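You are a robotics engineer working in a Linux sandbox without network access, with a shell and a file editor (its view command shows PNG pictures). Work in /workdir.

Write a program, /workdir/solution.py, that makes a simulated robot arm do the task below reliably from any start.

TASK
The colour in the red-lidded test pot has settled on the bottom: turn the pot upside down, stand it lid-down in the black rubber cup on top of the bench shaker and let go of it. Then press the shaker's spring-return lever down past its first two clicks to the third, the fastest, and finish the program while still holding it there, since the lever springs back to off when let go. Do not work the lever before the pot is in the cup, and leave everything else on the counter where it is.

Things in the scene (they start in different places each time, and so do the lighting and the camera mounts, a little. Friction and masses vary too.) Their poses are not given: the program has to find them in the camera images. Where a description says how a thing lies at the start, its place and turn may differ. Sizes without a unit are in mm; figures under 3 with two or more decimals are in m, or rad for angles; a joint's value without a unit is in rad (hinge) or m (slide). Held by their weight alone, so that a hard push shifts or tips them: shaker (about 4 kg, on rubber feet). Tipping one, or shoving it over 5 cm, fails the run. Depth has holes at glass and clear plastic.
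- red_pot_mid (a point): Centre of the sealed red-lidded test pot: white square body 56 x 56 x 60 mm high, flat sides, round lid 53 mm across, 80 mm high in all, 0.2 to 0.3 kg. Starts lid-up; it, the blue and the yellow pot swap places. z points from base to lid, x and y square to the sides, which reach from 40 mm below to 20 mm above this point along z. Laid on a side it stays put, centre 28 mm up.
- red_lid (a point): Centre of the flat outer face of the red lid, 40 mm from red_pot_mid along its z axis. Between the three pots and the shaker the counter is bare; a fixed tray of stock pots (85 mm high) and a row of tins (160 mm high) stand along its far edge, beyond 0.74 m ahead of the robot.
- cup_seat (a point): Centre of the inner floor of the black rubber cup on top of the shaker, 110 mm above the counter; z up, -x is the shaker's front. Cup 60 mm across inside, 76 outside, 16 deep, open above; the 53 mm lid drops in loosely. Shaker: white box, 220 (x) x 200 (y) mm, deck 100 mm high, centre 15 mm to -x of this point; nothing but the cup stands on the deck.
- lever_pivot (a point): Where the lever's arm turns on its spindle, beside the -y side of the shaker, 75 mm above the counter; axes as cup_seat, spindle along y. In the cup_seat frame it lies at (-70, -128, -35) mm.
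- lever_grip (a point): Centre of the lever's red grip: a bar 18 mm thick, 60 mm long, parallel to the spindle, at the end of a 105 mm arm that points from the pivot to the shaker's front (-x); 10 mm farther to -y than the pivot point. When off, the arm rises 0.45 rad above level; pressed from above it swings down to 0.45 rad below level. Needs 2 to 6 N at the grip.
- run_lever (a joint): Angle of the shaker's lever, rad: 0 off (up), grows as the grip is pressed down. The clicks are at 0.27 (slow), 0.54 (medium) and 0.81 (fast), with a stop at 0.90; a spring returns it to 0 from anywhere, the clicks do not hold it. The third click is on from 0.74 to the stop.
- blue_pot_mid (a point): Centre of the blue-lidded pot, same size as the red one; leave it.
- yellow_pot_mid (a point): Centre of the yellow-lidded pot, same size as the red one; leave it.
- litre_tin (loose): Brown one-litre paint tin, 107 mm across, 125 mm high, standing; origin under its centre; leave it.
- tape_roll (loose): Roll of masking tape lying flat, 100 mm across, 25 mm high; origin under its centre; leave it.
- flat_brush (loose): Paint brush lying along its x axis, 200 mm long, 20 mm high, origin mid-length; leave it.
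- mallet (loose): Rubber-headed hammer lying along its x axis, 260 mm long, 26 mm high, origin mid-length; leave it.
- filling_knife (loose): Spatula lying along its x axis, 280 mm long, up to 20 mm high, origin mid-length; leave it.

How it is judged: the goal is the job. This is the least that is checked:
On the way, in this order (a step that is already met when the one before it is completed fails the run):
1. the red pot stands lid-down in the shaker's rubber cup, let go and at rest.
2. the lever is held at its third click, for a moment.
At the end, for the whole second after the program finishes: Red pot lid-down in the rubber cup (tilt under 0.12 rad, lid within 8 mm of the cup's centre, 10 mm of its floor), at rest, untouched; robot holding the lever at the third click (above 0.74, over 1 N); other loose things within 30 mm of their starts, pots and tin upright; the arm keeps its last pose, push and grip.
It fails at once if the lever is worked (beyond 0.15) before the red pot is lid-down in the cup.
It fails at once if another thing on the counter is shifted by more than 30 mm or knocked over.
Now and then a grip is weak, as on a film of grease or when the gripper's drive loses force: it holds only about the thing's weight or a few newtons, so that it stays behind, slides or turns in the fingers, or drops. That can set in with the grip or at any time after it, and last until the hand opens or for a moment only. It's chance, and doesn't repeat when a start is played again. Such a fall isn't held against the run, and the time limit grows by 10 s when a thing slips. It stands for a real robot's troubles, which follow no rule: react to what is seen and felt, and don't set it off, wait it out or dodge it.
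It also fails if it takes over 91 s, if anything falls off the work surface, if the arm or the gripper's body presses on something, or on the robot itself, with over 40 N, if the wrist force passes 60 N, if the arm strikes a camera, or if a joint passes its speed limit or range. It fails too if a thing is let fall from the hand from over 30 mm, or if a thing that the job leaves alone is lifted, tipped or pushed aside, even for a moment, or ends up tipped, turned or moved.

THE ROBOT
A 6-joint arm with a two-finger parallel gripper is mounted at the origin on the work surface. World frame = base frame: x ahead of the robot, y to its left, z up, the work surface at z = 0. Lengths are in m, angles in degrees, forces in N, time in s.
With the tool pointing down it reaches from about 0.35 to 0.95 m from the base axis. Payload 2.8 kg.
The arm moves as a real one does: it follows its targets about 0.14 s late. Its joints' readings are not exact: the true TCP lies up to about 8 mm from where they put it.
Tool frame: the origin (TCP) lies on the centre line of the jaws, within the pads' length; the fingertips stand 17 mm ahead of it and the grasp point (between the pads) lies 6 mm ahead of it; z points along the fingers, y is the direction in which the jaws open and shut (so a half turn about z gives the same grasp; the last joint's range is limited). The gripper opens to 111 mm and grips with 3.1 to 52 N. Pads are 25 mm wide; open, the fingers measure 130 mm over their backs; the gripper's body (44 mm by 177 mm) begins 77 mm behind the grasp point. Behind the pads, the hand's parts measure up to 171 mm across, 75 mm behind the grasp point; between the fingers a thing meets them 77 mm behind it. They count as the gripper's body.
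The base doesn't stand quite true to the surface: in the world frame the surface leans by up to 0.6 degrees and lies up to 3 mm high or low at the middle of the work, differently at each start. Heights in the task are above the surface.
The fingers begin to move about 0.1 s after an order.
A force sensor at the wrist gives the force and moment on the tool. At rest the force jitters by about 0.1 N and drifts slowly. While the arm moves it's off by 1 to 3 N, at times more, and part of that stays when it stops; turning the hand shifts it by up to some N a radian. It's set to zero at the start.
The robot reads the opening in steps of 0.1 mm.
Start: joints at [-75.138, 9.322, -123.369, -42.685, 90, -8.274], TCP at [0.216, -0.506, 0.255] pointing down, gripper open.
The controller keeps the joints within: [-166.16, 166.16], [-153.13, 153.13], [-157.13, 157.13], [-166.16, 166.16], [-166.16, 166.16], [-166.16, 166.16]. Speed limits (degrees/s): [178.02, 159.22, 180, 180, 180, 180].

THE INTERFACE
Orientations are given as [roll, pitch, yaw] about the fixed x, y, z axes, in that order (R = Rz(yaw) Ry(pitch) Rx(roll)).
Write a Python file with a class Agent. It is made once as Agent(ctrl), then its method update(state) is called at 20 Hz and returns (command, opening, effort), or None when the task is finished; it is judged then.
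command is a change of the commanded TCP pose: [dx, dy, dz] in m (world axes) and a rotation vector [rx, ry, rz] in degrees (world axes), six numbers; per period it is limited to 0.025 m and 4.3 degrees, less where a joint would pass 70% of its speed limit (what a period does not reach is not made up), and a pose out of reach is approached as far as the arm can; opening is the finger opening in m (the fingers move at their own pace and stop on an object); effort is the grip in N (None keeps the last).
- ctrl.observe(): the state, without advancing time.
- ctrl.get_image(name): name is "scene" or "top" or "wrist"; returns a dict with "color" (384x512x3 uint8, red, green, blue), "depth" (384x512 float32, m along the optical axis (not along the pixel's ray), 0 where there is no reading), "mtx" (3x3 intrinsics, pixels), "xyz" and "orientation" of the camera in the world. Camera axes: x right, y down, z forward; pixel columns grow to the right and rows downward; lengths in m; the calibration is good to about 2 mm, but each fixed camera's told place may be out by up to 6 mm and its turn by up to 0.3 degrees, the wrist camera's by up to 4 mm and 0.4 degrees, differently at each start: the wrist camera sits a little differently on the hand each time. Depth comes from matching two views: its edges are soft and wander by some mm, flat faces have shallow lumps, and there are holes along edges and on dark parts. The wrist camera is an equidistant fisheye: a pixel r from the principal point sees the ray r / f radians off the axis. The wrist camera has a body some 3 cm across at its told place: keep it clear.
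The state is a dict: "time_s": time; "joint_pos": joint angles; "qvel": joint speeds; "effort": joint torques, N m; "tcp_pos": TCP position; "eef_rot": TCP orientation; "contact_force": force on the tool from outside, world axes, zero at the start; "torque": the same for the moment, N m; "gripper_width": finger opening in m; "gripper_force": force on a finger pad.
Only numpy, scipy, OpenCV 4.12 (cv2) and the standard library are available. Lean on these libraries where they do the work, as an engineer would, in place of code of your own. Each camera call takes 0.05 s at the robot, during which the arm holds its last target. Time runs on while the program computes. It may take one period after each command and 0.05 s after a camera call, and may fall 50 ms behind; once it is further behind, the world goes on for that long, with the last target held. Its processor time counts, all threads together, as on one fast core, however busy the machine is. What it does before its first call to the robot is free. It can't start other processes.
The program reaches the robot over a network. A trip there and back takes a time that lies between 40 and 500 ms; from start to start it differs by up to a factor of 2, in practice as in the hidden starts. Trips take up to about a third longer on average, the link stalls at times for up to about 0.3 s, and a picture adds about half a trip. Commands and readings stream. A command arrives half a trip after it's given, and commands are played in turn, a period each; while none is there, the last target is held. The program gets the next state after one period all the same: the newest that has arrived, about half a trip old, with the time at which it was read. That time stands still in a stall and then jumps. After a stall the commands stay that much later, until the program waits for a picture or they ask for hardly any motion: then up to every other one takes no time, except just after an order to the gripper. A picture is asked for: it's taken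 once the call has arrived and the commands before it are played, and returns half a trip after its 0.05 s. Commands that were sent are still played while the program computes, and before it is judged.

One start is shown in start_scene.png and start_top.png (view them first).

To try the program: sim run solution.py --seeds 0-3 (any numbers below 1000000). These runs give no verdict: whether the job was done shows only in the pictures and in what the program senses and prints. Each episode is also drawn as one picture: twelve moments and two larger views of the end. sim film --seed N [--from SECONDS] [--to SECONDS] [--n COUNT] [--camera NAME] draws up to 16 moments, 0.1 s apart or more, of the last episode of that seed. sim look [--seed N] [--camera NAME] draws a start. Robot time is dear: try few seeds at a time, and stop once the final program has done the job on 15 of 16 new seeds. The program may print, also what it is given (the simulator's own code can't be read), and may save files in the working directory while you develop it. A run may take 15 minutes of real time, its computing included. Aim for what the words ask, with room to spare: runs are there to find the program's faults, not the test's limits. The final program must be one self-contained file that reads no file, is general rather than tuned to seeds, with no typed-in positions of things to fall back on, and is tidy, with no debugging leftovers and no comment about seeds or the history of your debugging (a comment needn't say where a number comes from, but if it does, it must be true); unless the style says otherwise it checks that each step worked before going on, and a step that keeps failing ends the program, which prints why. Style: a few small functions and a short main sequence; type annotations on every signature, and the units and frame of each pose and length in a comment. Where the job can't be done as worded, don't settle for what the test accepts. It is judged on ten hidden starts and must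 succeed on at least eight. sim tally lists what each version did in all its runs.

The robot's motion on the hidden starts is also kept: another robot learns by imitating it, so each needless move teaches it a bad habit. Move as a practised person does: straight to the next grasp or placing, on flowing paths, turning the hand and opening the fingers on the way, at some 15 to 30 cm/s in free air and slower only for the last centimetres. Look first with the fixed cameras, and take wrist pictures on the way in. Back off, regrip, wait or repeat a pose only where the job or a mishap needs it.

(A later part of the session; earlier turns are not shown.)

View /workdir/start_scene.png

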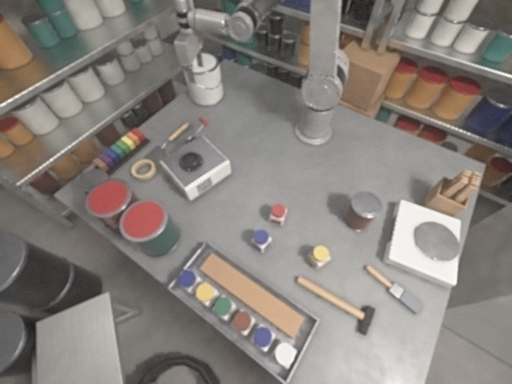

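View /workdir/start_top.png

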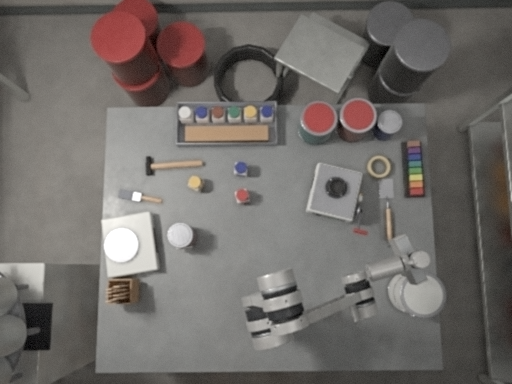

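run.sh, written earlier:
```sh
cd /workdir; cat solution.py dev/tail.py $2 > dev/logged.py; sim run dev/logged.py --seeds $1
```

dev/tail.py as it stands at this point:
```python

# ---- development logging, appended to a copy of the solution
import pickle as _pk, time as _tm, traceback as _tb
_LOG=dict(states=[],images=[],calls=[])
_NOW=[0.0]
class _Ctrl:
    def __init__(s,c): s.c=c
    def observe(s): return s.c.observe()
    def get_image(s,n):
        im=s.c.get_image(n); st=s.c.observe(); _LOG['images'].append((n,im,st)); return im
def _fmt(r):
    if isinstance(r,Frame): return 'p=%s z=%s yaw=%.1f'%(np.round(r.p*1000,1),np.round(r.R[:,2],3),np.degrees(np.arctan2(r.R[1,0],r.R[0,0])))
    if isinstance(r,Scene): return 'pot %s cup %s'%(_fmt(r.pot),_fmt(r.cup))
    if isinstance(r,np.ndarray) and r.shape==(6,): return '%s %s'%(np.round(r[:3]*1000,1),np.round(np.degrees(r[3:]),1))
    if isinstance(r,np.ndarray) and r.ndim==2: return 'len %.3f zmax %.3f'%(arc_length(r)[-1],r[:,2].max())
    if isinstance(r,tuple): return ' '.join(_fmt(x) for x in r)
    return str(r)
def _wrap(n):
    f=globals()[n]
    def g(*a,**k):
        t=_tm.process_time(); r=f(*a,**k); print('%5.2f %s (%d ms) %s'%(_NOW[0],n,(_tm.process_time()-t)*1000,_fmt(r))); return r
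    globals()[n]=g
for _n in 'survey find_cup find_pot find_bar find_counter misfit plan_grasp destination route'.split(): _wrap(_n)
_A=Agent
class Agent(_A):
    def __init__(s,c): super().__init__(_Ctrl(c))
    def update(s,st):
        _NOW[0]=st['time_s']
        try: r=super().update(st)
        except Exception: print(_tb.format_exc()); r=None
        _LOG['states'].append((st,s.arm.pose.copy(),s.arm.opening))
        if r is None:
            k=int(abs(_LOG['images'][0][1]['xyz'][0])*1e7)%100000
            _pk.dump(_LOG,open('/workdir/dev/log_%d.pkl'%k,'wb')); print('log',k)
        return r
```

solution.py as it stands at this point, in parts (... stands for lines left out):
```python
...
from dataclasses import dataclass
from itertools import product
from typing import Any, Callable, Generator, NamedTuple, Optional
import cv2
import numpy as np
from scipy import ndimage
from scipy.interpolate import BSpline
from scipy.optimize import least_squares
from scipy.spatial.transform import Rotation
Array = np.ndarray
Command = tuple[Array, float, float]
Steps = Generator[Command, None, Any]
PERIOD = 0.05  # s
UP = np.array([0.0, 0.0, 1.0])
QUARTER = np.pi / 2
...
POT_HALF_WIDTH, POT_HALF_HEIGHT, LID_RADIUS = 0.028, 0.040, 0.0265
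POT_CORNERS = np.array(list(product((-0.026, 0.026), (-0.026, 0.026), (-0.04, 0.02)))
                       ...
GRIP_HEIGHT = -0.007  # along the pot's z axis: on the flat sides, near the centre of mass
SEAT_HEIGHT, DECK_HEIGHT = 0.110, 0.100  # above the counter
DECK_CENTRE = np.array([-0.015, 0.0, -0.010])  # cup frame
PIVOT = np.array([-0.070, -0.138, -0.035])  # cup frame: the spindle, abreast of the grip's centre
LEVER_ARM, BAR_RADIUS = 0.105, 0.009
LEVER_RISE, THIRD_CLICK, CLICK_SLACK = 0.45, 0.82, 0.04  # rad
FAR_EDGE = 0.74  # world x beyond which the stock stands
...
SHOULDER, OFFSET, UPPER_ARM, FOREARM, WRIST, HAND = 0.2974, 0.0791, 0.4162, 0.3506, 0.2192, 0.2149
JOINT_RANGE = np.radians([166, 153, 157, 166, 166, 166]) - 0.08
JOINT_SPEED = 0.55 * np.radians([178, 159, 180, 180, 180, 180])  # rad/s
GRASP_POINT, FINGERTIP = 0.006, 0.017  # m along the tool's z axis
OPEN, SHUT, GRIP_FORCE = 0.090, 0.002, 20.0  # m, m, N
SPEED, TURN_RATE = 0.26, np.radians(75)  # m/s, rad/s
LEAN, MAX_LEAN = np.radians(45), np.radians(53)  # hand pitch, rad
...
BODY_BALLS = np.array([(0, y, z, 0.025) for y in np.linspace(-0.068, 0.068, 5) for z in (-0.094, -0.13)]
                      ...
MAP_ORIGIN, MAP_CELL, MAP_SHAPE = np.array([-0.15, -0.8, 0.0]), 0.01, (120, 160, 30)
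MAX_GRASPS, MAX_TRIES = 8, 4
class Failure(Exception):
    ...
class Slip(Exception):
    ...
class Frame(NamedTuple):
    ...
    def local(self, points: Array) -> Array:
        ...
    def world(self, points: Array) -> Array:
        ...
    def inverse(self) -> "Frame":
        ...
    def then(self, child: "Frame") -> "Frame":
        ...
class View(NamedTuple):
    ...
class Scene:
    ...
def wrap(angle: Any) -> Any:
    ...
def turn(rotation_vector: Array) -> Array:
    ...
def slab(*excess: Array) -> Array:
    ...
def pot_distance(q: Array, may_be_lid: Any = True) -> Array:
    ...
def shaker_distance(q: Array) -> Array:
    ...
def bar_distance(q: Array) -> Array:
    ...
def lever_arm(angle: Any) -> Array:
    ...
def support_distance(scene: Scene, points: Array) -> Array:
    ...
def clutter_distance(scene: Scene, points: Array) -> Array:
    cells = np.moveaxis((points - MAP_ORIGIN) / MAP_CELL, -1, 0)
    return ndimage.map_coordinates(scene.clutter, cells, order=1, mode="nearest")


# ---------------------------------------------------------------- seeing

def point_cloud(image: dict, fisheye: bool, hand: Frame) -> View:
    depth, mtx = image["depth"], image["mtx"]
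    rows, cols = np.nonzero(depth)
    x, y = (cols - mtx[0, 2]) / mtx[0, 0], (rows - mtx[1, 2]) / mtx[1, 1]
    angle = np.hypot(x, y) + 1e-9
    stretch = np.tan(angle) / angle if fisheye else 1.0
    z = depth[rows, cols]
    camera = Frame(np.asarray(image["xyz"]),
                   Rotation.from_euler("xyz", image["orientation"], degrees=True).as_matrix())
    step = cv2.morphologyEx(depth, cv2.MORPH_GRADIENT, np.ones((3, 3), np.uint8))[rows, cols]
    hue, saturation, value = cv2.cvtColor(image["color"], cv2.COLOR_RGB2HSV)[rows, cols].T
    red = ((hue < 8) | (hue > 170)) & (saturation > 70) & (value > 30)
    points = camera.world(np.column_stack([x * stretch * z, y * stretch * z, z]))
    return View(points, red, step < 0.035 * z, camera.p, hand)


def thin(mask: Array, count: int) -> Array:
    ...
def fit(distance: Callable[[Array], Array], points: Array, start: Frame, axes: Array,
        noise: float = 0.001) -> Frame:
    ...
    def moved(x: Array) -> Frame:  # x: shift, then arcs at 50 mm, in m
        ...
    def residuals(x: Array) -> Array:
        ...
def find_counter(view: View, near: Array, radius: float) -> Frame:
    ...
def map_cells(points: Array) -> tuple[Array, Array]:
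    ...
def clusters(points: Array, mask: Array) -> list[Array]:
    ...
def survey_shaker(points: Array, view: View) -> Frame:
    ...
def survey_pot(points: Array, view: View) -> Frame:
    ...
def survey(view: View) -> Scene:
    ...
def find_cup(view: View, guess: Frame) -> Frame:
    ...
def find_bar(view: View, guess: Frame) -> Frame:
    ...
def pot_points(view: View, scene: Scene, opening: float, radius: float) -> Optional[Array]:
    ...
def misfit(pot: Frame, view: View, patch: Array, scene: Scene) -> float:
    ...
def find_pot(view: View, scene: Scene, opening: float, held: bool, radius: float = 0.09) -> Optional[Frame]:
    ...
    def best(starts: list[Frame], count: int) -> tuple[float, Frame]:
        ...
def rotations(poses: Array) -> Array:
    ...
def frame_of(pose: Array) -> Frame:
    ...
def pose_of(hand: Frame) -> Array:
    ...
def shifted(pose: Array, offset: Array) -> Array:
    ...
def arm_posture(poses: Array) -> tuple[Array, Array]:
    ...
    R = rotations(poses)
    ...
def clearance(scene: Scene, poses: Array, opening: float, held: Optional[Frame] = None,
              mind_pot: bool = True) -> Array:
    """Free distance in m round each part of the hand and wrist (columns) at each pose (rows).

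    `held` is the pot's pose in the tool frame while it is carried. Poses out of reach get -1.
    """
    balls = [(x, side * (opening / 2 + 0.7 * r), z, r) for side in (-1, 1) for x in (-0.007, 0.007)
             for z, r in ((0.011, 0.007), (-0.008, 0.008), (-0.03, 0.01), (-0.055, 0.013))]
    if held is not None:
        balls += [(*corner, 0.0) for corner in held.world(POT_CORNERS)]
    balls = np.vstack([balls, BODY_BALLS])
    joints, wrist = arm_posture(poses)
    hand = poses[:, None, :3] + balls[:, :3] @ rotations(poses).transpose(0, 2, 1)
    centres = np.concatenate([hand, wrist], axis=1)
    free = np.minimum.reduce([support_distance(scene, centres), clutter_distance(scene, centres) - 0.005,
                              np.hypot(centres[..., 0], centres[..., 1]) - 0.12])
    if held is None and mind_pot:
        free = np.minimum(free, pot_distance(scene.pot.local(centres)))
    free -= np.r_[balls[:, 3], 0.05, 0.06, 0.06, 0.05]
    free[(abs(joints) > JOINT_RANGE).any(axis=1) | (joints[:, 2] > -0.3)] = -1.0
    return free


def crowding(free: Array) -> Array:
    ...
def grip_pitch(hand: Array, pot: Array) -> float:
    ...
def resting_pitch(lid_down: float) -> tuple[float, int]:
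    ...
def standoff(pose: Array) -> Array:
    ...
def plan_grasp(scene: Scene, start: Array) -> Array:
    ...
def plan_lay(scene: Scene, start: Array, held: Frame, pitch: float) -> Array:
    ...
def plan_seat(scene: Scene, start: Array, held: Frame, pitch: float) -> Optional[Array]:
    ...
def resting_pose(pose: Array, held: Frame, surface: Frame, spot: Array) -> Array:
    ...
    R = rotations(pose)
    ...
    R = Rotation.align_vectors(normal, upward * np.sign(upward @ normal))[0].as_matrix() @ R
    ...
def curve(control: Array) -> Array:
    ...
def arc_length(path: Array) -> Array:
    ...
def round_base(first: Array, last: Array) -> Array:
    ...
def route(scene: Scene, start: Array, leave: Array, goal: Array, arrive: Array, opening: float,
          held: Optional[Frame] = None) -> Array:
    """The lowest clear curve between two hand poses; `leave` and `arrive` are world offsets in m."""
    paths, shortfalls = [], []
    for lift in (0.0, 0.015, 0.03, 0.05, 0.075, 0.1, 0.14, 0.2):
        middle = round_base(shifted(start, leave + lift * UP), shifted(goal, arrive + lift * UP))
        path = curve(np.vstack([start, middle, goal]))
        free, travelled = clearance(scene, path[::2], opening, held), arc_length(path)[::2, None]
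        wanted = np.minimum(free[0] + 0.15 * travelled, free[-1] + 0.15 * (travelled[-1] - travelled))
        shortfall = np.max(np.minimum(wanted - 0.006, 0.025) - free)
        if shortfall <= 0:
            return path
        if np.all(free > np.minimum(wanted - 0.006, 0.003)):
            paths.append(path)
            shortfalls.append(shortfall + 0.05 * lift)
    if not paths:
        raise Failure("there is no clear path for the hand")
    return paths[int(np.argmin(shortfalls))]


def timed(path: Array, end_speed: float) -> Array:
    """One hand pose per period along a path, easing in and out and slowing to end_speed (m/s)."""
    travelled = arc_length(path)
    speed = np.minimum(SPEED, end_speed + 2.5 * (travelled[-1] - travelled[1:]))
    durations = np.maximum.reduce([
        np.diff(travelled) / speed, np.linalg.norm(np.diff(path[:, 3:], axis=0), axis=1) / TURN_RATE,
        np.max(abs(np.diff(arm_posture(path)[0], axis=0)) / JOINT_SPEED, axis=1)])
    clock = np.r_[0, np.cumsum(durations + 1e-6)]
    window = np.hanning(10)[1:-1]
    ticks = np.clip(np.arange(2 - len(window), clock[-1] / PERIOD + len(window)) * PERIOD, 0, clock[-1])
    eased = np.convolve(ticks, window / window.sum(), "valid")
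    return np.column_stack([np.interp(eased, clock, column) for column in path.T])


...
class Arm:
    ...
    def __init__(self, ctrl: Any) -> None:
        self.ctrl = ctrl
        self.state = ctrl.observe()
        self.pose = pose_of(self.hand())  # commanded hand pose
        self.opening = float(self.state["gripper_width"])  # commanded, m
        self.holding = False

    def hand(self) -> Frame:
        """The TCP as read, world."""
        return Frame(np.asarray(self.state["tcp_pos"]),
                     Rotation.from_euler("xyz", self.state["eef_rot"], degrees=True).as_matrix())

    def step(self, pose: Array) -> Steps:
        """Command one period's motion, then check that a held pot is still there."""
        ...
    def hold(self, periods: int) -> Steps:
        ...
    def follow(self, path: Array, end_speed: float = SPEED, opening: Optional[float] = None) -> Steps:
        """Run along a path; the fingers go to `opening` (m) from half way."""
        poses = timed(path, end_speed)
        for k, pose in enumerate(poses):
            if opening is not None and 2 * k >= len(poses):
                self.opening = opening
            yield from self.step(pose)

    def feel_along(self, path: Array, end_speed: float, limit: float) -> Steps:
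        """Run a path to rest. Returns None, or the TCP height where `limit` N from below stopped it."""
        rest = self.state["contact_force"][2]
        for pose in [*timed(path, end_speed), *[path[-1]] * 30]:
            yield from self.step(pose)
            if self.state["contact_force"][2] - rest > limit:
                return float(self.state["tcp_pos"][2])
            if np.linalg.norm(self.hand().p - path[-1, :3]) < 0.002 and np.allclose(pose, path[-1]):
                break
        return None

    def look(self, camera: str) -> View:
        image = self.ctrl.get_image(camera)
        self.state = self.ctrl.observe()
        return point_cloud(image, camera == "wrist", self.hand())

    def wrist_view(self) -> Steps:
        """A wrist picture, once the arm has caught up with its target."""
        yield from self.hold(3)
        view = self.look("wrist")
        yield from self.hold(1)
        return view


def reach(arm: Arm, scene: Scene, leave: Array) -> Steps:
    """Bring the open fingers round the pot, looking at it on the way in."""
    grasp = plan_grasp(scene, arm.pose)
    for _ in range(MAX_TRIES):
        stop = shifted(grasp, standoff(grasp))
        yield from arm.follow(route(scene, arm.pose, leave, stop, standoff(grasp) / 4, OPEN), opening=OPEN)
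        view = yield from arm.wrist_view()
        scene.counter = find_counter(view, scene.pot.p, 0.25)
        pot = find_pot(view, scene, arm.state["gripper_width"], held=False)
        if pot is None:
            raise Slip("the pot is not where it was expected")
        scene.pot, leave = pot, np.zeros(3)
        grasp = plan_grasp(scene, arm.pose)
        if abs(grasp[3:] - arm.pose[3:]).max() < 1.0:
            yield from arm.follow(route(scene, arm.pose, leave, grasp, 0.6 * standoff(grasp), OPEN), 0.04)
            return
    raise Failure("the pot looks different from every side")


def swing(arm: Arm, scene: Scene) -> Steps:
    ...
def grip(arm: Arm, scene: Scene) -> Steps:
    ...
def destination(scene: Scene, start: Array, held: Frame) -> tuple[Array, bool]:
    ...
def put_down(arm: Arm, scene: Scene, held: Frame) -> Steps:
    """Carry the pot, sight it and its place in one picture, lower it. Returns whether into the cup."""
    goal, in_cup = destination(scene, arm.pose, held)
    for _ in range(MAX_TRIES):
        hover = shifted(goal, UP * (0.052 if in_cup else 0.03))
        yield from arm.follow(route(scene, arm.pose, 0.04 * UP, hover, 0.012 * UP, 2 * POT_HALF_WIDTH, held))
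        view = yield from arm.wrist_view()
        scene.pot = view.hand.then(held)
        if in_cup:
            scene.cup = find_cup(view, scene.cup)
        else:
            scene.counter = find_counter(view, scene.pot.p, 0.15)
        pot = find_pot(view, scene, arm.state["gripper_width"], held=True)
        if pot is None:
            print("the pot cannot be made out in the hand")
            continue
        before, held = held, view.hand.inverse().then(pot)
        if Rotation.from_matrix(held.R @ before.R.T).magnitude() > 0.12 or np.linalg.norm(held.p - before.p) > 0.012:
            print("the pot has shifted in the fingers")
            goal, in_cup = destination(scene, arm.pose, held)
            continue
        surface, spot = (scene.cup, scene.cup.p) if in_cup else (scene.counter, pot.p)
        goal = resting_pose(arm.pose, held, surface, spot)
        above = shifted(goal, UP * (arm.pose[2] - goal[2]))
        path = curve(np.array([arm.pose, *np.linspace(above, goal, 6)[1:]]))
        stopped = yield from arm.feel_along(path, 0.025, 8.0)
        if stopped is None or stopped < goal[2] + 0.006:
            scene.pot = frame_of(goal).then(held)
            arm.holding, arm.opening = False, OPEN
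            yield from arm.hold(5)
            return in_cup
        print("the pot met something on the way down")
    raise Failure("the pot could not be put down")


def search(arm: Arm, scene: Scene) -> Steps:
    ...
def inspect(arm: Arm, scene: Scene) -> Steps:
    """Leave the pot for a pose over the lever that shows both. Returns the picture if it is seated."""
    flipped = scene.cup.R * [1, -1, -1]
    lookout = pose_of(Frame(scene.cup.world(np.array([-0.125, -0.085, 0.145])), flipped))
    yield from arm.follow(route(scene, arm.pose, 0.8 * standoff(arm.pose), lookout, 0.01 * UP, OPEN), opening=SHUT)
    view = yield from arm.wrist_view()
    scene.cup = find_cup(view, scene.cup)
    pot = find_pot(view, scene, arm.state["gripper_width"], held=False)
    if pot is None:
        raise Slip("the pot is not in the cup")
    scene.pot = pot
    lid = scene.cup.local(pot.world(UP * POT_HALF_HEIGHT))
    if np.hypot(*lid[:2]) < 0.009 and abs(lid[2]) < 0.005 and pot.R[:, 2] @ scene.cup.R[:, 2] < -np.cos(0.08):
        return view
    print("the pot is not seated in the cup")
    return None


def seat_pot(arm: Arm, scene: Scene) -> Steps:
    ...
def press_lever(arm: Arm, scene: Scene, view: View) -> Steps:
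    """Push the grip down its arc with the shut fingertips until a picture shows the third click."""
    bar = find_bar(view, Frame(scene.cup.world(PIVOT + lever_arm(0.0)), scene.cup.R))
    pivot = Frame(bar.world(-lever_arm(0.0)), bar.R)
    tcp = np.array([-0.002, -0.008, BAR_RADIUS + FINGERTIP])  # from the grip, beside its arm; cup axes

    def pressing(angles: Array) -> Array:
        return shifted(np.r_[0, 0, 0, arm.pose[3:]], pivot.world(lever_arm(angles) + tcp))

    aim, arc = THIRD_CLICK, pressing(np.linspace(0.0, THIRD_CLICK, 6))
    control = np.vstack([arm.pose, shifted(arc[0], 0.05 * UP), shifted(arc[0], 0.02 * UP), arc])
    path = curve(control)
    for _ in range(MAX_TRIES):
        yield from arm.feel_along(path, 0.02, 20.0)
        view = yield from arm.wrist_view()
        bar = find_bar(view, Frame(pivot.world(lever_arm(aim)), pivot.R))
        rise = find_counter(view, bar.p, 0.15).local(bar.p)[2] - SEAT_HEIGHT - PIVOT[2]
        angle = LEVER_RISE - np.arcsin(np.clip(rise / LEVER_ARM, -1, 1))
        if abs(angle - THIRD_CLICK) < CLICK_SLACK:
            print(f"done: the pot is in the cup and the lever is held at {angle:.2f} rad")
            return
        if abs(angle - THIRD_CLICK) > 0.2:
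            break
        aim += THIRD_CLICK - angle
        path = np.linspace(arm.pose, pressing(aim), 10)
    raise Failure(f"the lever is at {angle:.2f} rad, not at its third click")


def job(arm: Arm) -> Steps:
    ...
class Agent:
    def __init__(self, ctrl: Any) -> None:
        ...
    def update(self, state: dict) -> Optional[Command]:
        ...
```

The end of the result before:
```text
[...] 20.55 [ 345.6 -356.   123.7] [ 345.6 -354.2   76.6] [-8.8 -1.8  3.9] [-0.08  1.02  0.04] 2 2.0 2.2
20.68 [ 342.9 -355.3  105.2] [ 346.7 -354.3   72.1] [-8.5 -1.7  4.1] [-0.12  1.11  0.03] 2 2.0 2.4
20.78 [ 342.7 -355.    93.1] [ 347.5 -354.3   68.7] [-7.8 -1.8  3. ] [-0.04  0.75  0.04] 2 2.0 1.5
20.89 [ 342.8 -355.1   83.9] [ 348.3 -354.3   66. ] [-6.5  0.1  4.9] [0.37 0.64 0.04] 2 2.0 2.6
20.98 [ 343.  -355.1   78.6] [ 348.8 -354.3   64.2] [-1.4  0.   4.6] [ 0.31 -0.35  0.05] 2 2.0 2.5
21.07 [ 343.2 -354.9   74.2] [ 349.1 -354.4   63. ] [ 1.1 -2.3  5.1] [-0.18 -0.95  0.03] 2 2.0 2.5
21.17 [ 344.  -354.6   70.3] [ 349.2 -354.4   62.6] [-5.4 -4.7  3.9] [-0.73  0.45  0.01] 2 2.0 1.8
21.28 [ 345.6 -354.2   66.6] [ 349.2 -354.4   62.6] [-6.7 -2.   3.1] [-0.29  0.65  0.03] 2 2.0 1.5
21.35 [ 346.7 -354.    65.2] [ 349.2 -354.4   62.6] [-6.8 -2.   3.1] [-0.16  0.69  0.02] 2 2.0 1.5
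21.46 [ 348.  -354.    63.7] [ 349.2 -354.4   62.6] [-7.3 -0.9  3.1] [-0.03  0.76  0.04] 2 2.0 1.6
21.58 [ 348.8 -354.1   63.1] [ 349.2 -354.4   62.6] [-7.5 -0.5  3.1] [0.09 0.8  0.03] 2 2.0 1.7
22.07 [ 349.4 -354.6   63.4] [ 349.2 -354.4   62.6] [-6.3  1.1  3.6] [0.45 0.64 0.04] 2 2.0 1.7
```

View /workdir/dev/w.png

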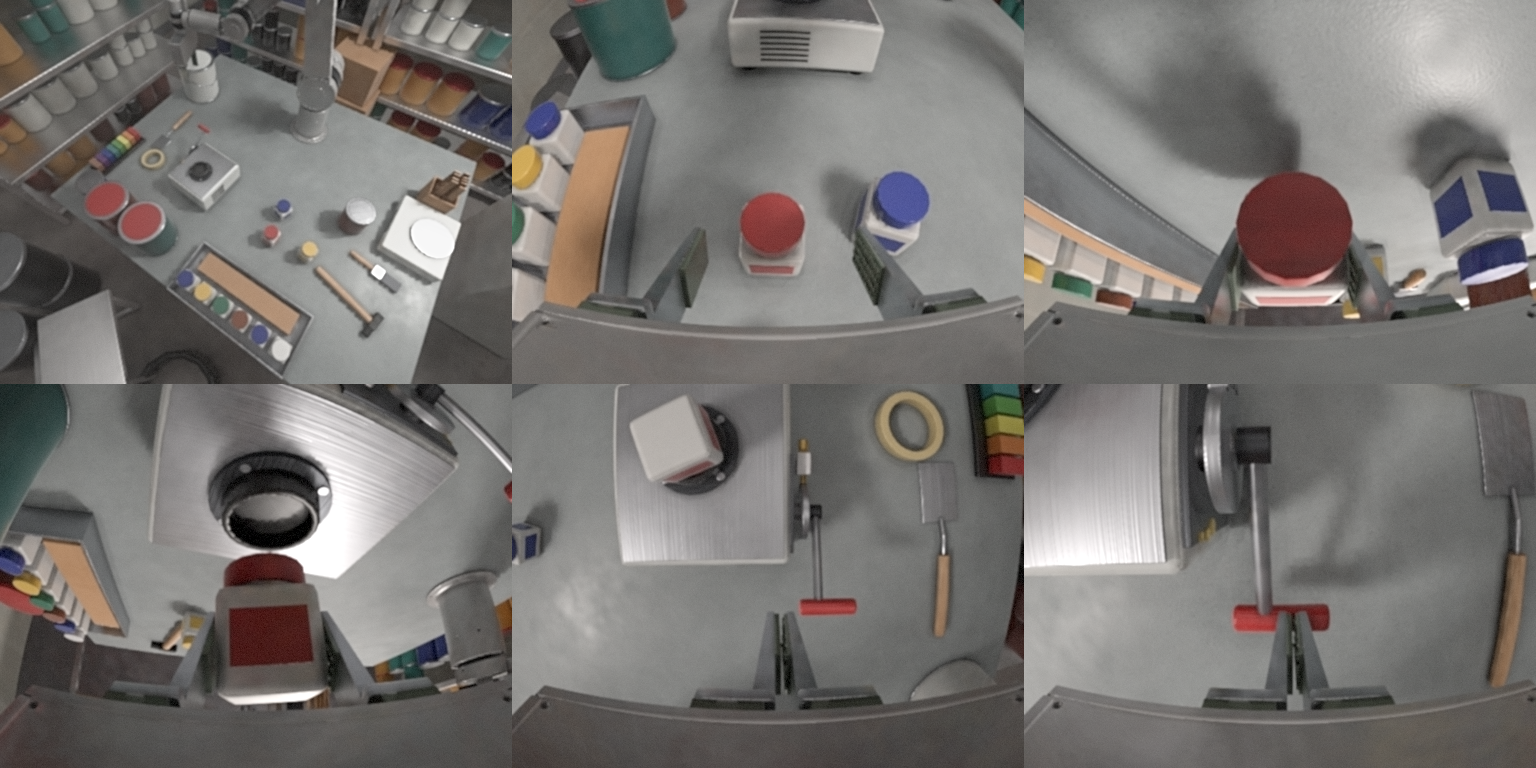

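```bash
cd /workdir && python3 - <<'E'
s=open('solution.py').read()
def rep(a,b):
    global s
    assert s.count(a)==1,(s.count(a),a); s=s.replace(a,b)
rep('''def point_cloud(image: dict, fisheye: bool, hand: Frame) -> View:
''','''def told_frame(position: Array, degrees: Array) -> Frame:
    """A pose as the robot's interface gives it: world, m, and roll, pitch, yaw in degrees."""
    return Frame(np.asarray(position), Rotation.from_euler("xyz", degrees, degrees=True).as_matrix())


def point_cloud(image: dict, fisheye: bool, hand: Frame) -> View:
''')
rep('''    camera = Frame(np.asarray(image["xyz"]),
                   Rotation.from_euler("xyz", image["orientation"], degrees=True).as_matrix())
''','''    camera = told_frame(image["xyz"], image["orientation"])
''')
rep('''        self.holding = False

    def hand(self) -> Frame:
        """The TCP as read, world."""
        return Frame(np.asarray(self.state["tcp_pos"]),
                     Rotation.from_euler("xyz", self.state["eef_rot"], degrees=True).as_matrix())
''','''        self.holding = False
        # The TCP in the wrist camera's frame, read at rest. Later states lag behind their pictures.
        image = ctrl.get_image("wrist")
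        self.mount = told_frame(image["xyz"], image["orientation"]).inverse().then(self.hand())

    def hand(self) -> Frame:
        """The TCP as last read, world."""
        return told_frame(self.state["tcp_pos"], self.state["eef_rot"])
''')
a=s.index('    def look(self'); b=s.index('def reach(')
s=s[:a]+'''    def look(self, camera: str) -> View:
        image = self.ctrl.get_image(camera)
        self.state = self.ctrl.observe()
        on_wrist = camera == "wrist"
        hand = told_frame(image["xyz"], image["orientation"]).then(self.mount) if on_wrist else self.hand()
        return point_cloud(image, on_wrist, hand)


'''+s[b:]
s=s.replace('yield from arm.wrist_view()','arm.look("wrist")')
rep('''    free = np.minimum.reduce([support_distance(scene, centres), clutter_distance(scene, centres) - 0.005,
                              np.hypot(centres[..., 0], centres[..., 1]) - 0.12])
    if held is None and mind_pot:
        free = np.minimum(free, pot_distance(scene.pot.local(centres)))
    free -= np.r_[balls[:, 3], 0.05, 0.06, 0.06, 0.05]
''','''    radii = np.r_[balls[:, 3], 0.05, 0.06, 0.06, 0.05]
    free = np.minimum.reduce([support_distance(scene, centres), clutter_distance(scene, centres) - 0.005,
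                              np.hypot(centres[..., 0], centres[..., 1]) - 0.12]) - radii
    if held is None and mind_pot:  # the pot is well measured, so a third of the usual room will do
        free = np.minimum(free, 3 * (pot_distance(scene.pot.local(centres)) - radii))
''')
rep('''    for lift in (0.0, 0.015, 0.03, 0.05, 0.075, 0.1, 0.14, 0.2):
        middle = round_base(shifted(start, leave + lift * UP), shifted(goal, arrive + lift * UP))
''','''    middle = round_base(shifted(start, leave), shifted(goal, arrive))
    lowest = middle[:, 2].min()
    for lift in np.arange(0.0, 0.28, 0.02):
        middle[:, 2] = np.maximum(middle[:, 2], lowest + lift)
''')
rep('''def timed(path: Array, end_speed: float) -> Array:
    """One hand pose per period along a path, easing in and out and slowing to end_speed (m/s)."""
    travelled = arc_length(path)
    speed = np.minimum(SPEED, end_speed + 2.5 * (travelled[-1] - travelled[1:]))
''','''def timed(path: Array, end_speed: float, slow_length: float = 0.0) -> Array:
    """One hand pose per period along a path, its last slow_length (m) at end_speed (m/s)."""
    travelled = arc_length(path)
    ahead = np.maximum(travelled[-1] - slow_length - travelled[1:], 0)
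    speed = np.minimum(SPEED, np.minimum(0.1 + 4 * travelled[1:], end_speed + 3 * ahead))
''')
rep("np.hanning(10)[1:-1]","np.hanning(11)[1:-1]")
rep('''    def feel_along(self, path: Array, end_speed: float, limit: float) -> Steps:
        """Run a path to rest. Returns None, or the TCP height where `limit` N from below stopped it."""
        rest = self.state["contact_force"][2]
        for pose in [*timed(path, end_speed), *[path[-1]] * 30]:
''','''    def feel_along(self, poses: Array, limit: float) -> Steps:
        """Run timed poses to rest. Returns None, or the TCP height where `limit` N from below stopped it."""
        rest = self.state["contact_force"][2]
        for k, pose in enumerate([*poses, *[poses[-1]] * 24]):
''')
rep('''            if np.linalg.norm(self.hand().p - path[-1, :3]) < 0.002 and np.allclose(pose, path[-1]):''',
'''            if k >= len(poses) and np.linalg.norm(self.hand().p - pose[:3]) < 0.003:''')
rep("arm.feel_along(path, 0.025, 8.0)","arm.feel_along(timed(path, 0.025), 8.0)")
rep("arm.feel_along(path, 0.02, 20.0)","arm.feel_along(timed(path, 0.07, LEVER_ARM * THIRD_CLICK), 20.0)")
rep("0.8 * standoff(arm.pose), lookout, 0.01 * UP","standoff(arm.pose), lookout, np.zeros(3)")
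rep('''            yield from self.step(pose)

    def feel''','''            yield from self.step(pose)
        yield from self.hold(1)

    def feel''')
open('solution.py','w').write(s)
E
sed -i "s/abs(_LOG\['images'\]\[0\]/abs(_LOG['images'][1]/; s/find_counter misfit/misfit/" dev/tail.py
bash dev/run.sh 1-3
```

```text
seed 1: ran (22.23 s, 0.26 s of it while the program computed)
  peaks (forces smoothed over 0.04 s; joint_speed as a share of its limit): {'wrist_N': 12.16, 'joint_speed': 0.55}
  printed:
     0.17 survey (86 ms) pot p=[511.4 -14.1  38.9] z=[0. 0. 1.] yaw=87.4 cup p=[ 544.8 -267.3  110. ] z=[0. 0. 1.] yaw=15.0
     0.17 plan_grasp (19 ms) [511.6  -9.9  36.1] [-92.6   0.  -45. ]
     0.17 route (4 ms) len 0.659 zmax 0.255
     3.64 misfit (0 ms) 0.010033444816053512
     3.64 find_pot (11 ms) p=[511.4 -11.2  36.9] z=[0.015 0.003 1.   ] yaw=89.9
     3.64 plan_grasp (19 ms) [511.4  -7.   34.1] [-90.1  -0.8 -45.2]
     3.64 route (0 ms) len 0.112 zmax 0.139
     5.95 destination (4 ms) [488.4  25.6  29.4] [-95.9  -0.7  44.6] False
     5.95 route (4 ms) len 0.081 zmax 0.073
     7.75 misfit (0 ms) 0.0017241379310344827
     7.75 find_pot (15 ms) p=[485.9  21.8  57.8] z=[-0.102 -0.994  0.03 ] yaw=58.9
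     9.25 plan_grasp (18 ms) [486.5  33.1  30.7] [-95.9  -1.2 -45. ]
     9.25 route (0 ms) len 0.022 zmax 0.039
    11.55 destination (3 ms) [ 547.2 -270.8  161.2] [-55.   0.  45.] True
    11.55 route (3 ms) len 0.435 zmax 0.217
    13.99 find_cup (19 ms) p=[ 534.4 -257.4  107.5] z=[ 0.022 -0.003  1.   ] yaw=15.0
    13.99 misfit (0 ms) 0.02735042735042735
    13.99 find_pot (16 ms) p=[ 547.5 -259.1  196.5] z=[-0.    -0.007 -1.   ] yaw=-54.8
    15.75 route (0 ms) len 0.232 zmax 0.262
    17.65 find_cup (12 ms) p=[ 531.3 -257.4  105.4] z=[ 0.02  -0.005  1.   ] yaw=15.0
    17.65 misfit (0 ms) 0.017937219730941704
    17.65 find_pot (11 ms) p=[ 532.8 -255.5  145.2] z=[-0.026  0.005 -1.   ] yaw=-56.0
    17.65 find_bar (3 ms) p=[ 406.8 -430.7  117.4] z=[ 0.02  -0.005  1.   ] yaw=15.0
    20.63 find_bar (3 ms) p=[ 404.3 -430.    34.5] z=[ 0.02  -0.005  1.   ] yaw=15.0
    done: the pot is in the cup and the lever is held at 0.83 rad
    log 24410
seed 2: ran (24.64 s, 0.24 s of it while the program computed)
  peaks (forces smoothed over 0.04 s; joint_speed as a share of its limit): {'wrist_N': 13.51, 'joint_speed': 0.55}
  printed:
     0.27 survey (75 ms) pot p=[647.5  36.4  36.3] z=[0. 0. 1.] yaw=41.6 cup p=[ 565.3 -310.7  110. ] z=[0. 0. 1.] yaw=-33.6
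     0.27 plan_grasp (23 ms) [650.6  39.2  33.6] [-138.4    0.   -45. ]
     0.27 route (0 ms) len 0.787 zmax 0.255
     4.29 misfit (0 ms) 0.0019193857965451055
     4.29 find_pot (11 ms) p=[648.5  30.   33.9] z=[0.003 0.008 1.   ] yaw=45.7
     4.29 plan_grasp (23 ms) [651.5  33.   31.1] [-134.3    0.2  -45.4]
     4.29 route (0 ms) len 0.115 zmax 0.136
     6.77 destination (7 ms) [610.1  23.4  26.4] [-1.266e+02 -1.000e-01  4.480e+01] False
     6.77 route (0 ms) len 0.084 zmax 0.070
     8.58 misfit (0 ms) 0.0067226890756302525
     8.58 find_pot (19 ms) p=[605.6  20.2  48.4] z=[-0.6   -0.8    0.026] yaw=22.8
    10.17 plan_grasp (19 ms) [612.   29.4  30.2] [-126.6   -1.1  -45. ]
    10.17 route (0 ms) len 0.022 zmax 0.039
    12.53 destination (4 ms) [ 565.1 -314.9  161.2] [-93.6  -0.   45. ] True
    12.53 route (7 ms) len 0.472 zmax 0.217
    14.93 find_cup (19 ms) p=[ 569.1 -306.4  103.9] z=[ 0.018 -0.009  1.   ] yaw=-33.6
    14.93 misfit (0 ms) 0.0016891891891891893
    14.93 find_pot (15 ms) p=[ 567.6 -301.1  200.8] z=[-0.005 -0.013 -1.   ] yaw=-93.3
    16.79 route (0 ms) len 0.240 zmax 0.258
    18.64 find_cup (10 ms) p=[ 567.2 -310.9  100.3] z=[ 0.009 -0.008  1.   ] yaw=-33.6
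    18.64 misfit (0 ms) 0.004901960784313725
    18.64 find_pot (11 ms) p=[ 568.7 -309.6  140.3] z=[-0.008  0.01  -1.   ] yaw=-94.0
    18.64 find_bar (3 ms) p=[ 353.5 -328.9  112.8] z=[ 0.009 -0.008  1.   ] yaw=-33.6
    22.86 find_bar (3 ms) p=[ 352.7 -326.8   28.8] z=[ 0.009 -0.008  1.   ] yaw=-33.6
    done: the pot is in the cup and the lever is held at 0.84 rad
    log 84221
seed 3: ran (28.8 s, 0.29 s of it while the program computed)
  peaks (forces smoothed over 0.04 s; joint_speed as a share of its limit): {'wrist_N': 12.77, 'joint_speed': 0.55}
  printed:
     0.18 survey (96 ms) pot p=[498.8 369.1  38.8] z=[0. 0. 1.] yaw=66.3 cup p=[ 632.7 -266.3  110. ] z=[0. 0. 1.] yaw=15.0
     0.18 plan_grasp (20 ms) [500.5 373.   36. ] [-113.7    0.   -45. ]
     0.18 route (4 ms) len 1.063 zmax 0.255
     5.26 misfit (0 ms) 0.0019083969465648854
     5.26 find_pot (14 ms) p=[499.9 363.6  37.6] z=[-0.013  0.01   1.   ] yaw=60.0
     5.26 plan_grasp (24 ms) [503.6 361.5  34.9] [ 1.5e+02  1.0e-01 -4.4e+01]
     5.26 route (0 ms) len 0.099 zmax 0.159
     9.93 misfit (0 ms) 0.019830965213130818
     9.93 find_pot (13 ms) p=[496.7 361.5  36.5] z=[-0.005  0.007  1.   ] yaw=58.5
     9.93 plan_grasp (26 ms) [500.3 359.3  33.8] [148.5   0.2 -44.5]
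     9.93 route (0 ms) len 0.113 zmax 0.138
    12.31 destination (6 ms) [525.9 -36.1  33.3] [77.8 -0.2 45.5] False
    12.31 route (4 ms) len 0.446 zmax 0.094
    14.56 misfit (0 ms) 0.0
    14.56 find_pot (15 ms) p=[524.7 -29.5  59.9] z=[0.202 0.979 0.007] yaw=-11.7
    16.23 plan_grasp (21 ms) [522.4 -40.6  29.2] [ 77.8  -0.2 -44.8]
    16.23 route (0 ms) len 0.023 zmax 0.038
    18.53 destination (3 ms) [ 635.1 -262.8  161.2] [55.  0. 45.] True
    18.53 route (7 ms) len 0.396 zmax 0.220
    20.79 find_cup (15 ms) p=[ 621.7 -263.7  105.7] z=[0.    0.002 1.   ] yaw=15.0
    20.79 misfit (0 ms) 0.0
    20.79 find_pot (15 ms) p=[ 628.4 -270.3  200.8] z=[ 0.001  0.014 -1.   ] yaw=-35.3
    22.50 route (0 ms) len 0.270 zmax 0.258
    24.12 find_cup (12 ms) p=[ 621.8 -263.5  105. ] z=[ 0.004 -0.008  1.   ] yaw=15.0
    24.12 misfit (3 ms) 0.0
    24.12 find_pot (11 ms) p=[ 620.4 -261.   144.8] z=[-0.003  0.01  -1.   ] yaw=-35.9
    24.12 find_bar (0 ms) p=[ 498.  -437.7  114.5] z=[ 0.004 -0.008  1.   ] yaw=15.0
    27.16 find_bar (4 ms) p=[ 496.6 -436.9   32.9] z=[ 0.004 -0.008  1.   ] yaw=15.0
    done: the pot is in the cup and the lever is held at 0.81 rad
    log 3070
seed 1 drawn, picture: /workdir/pics/film_5_1.png
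seed 2 drawn, picture: /workdir/pics/film_5_2.png
seed 3 drawn, picture: /workdir/pics/film_5_3.png
3 run
```

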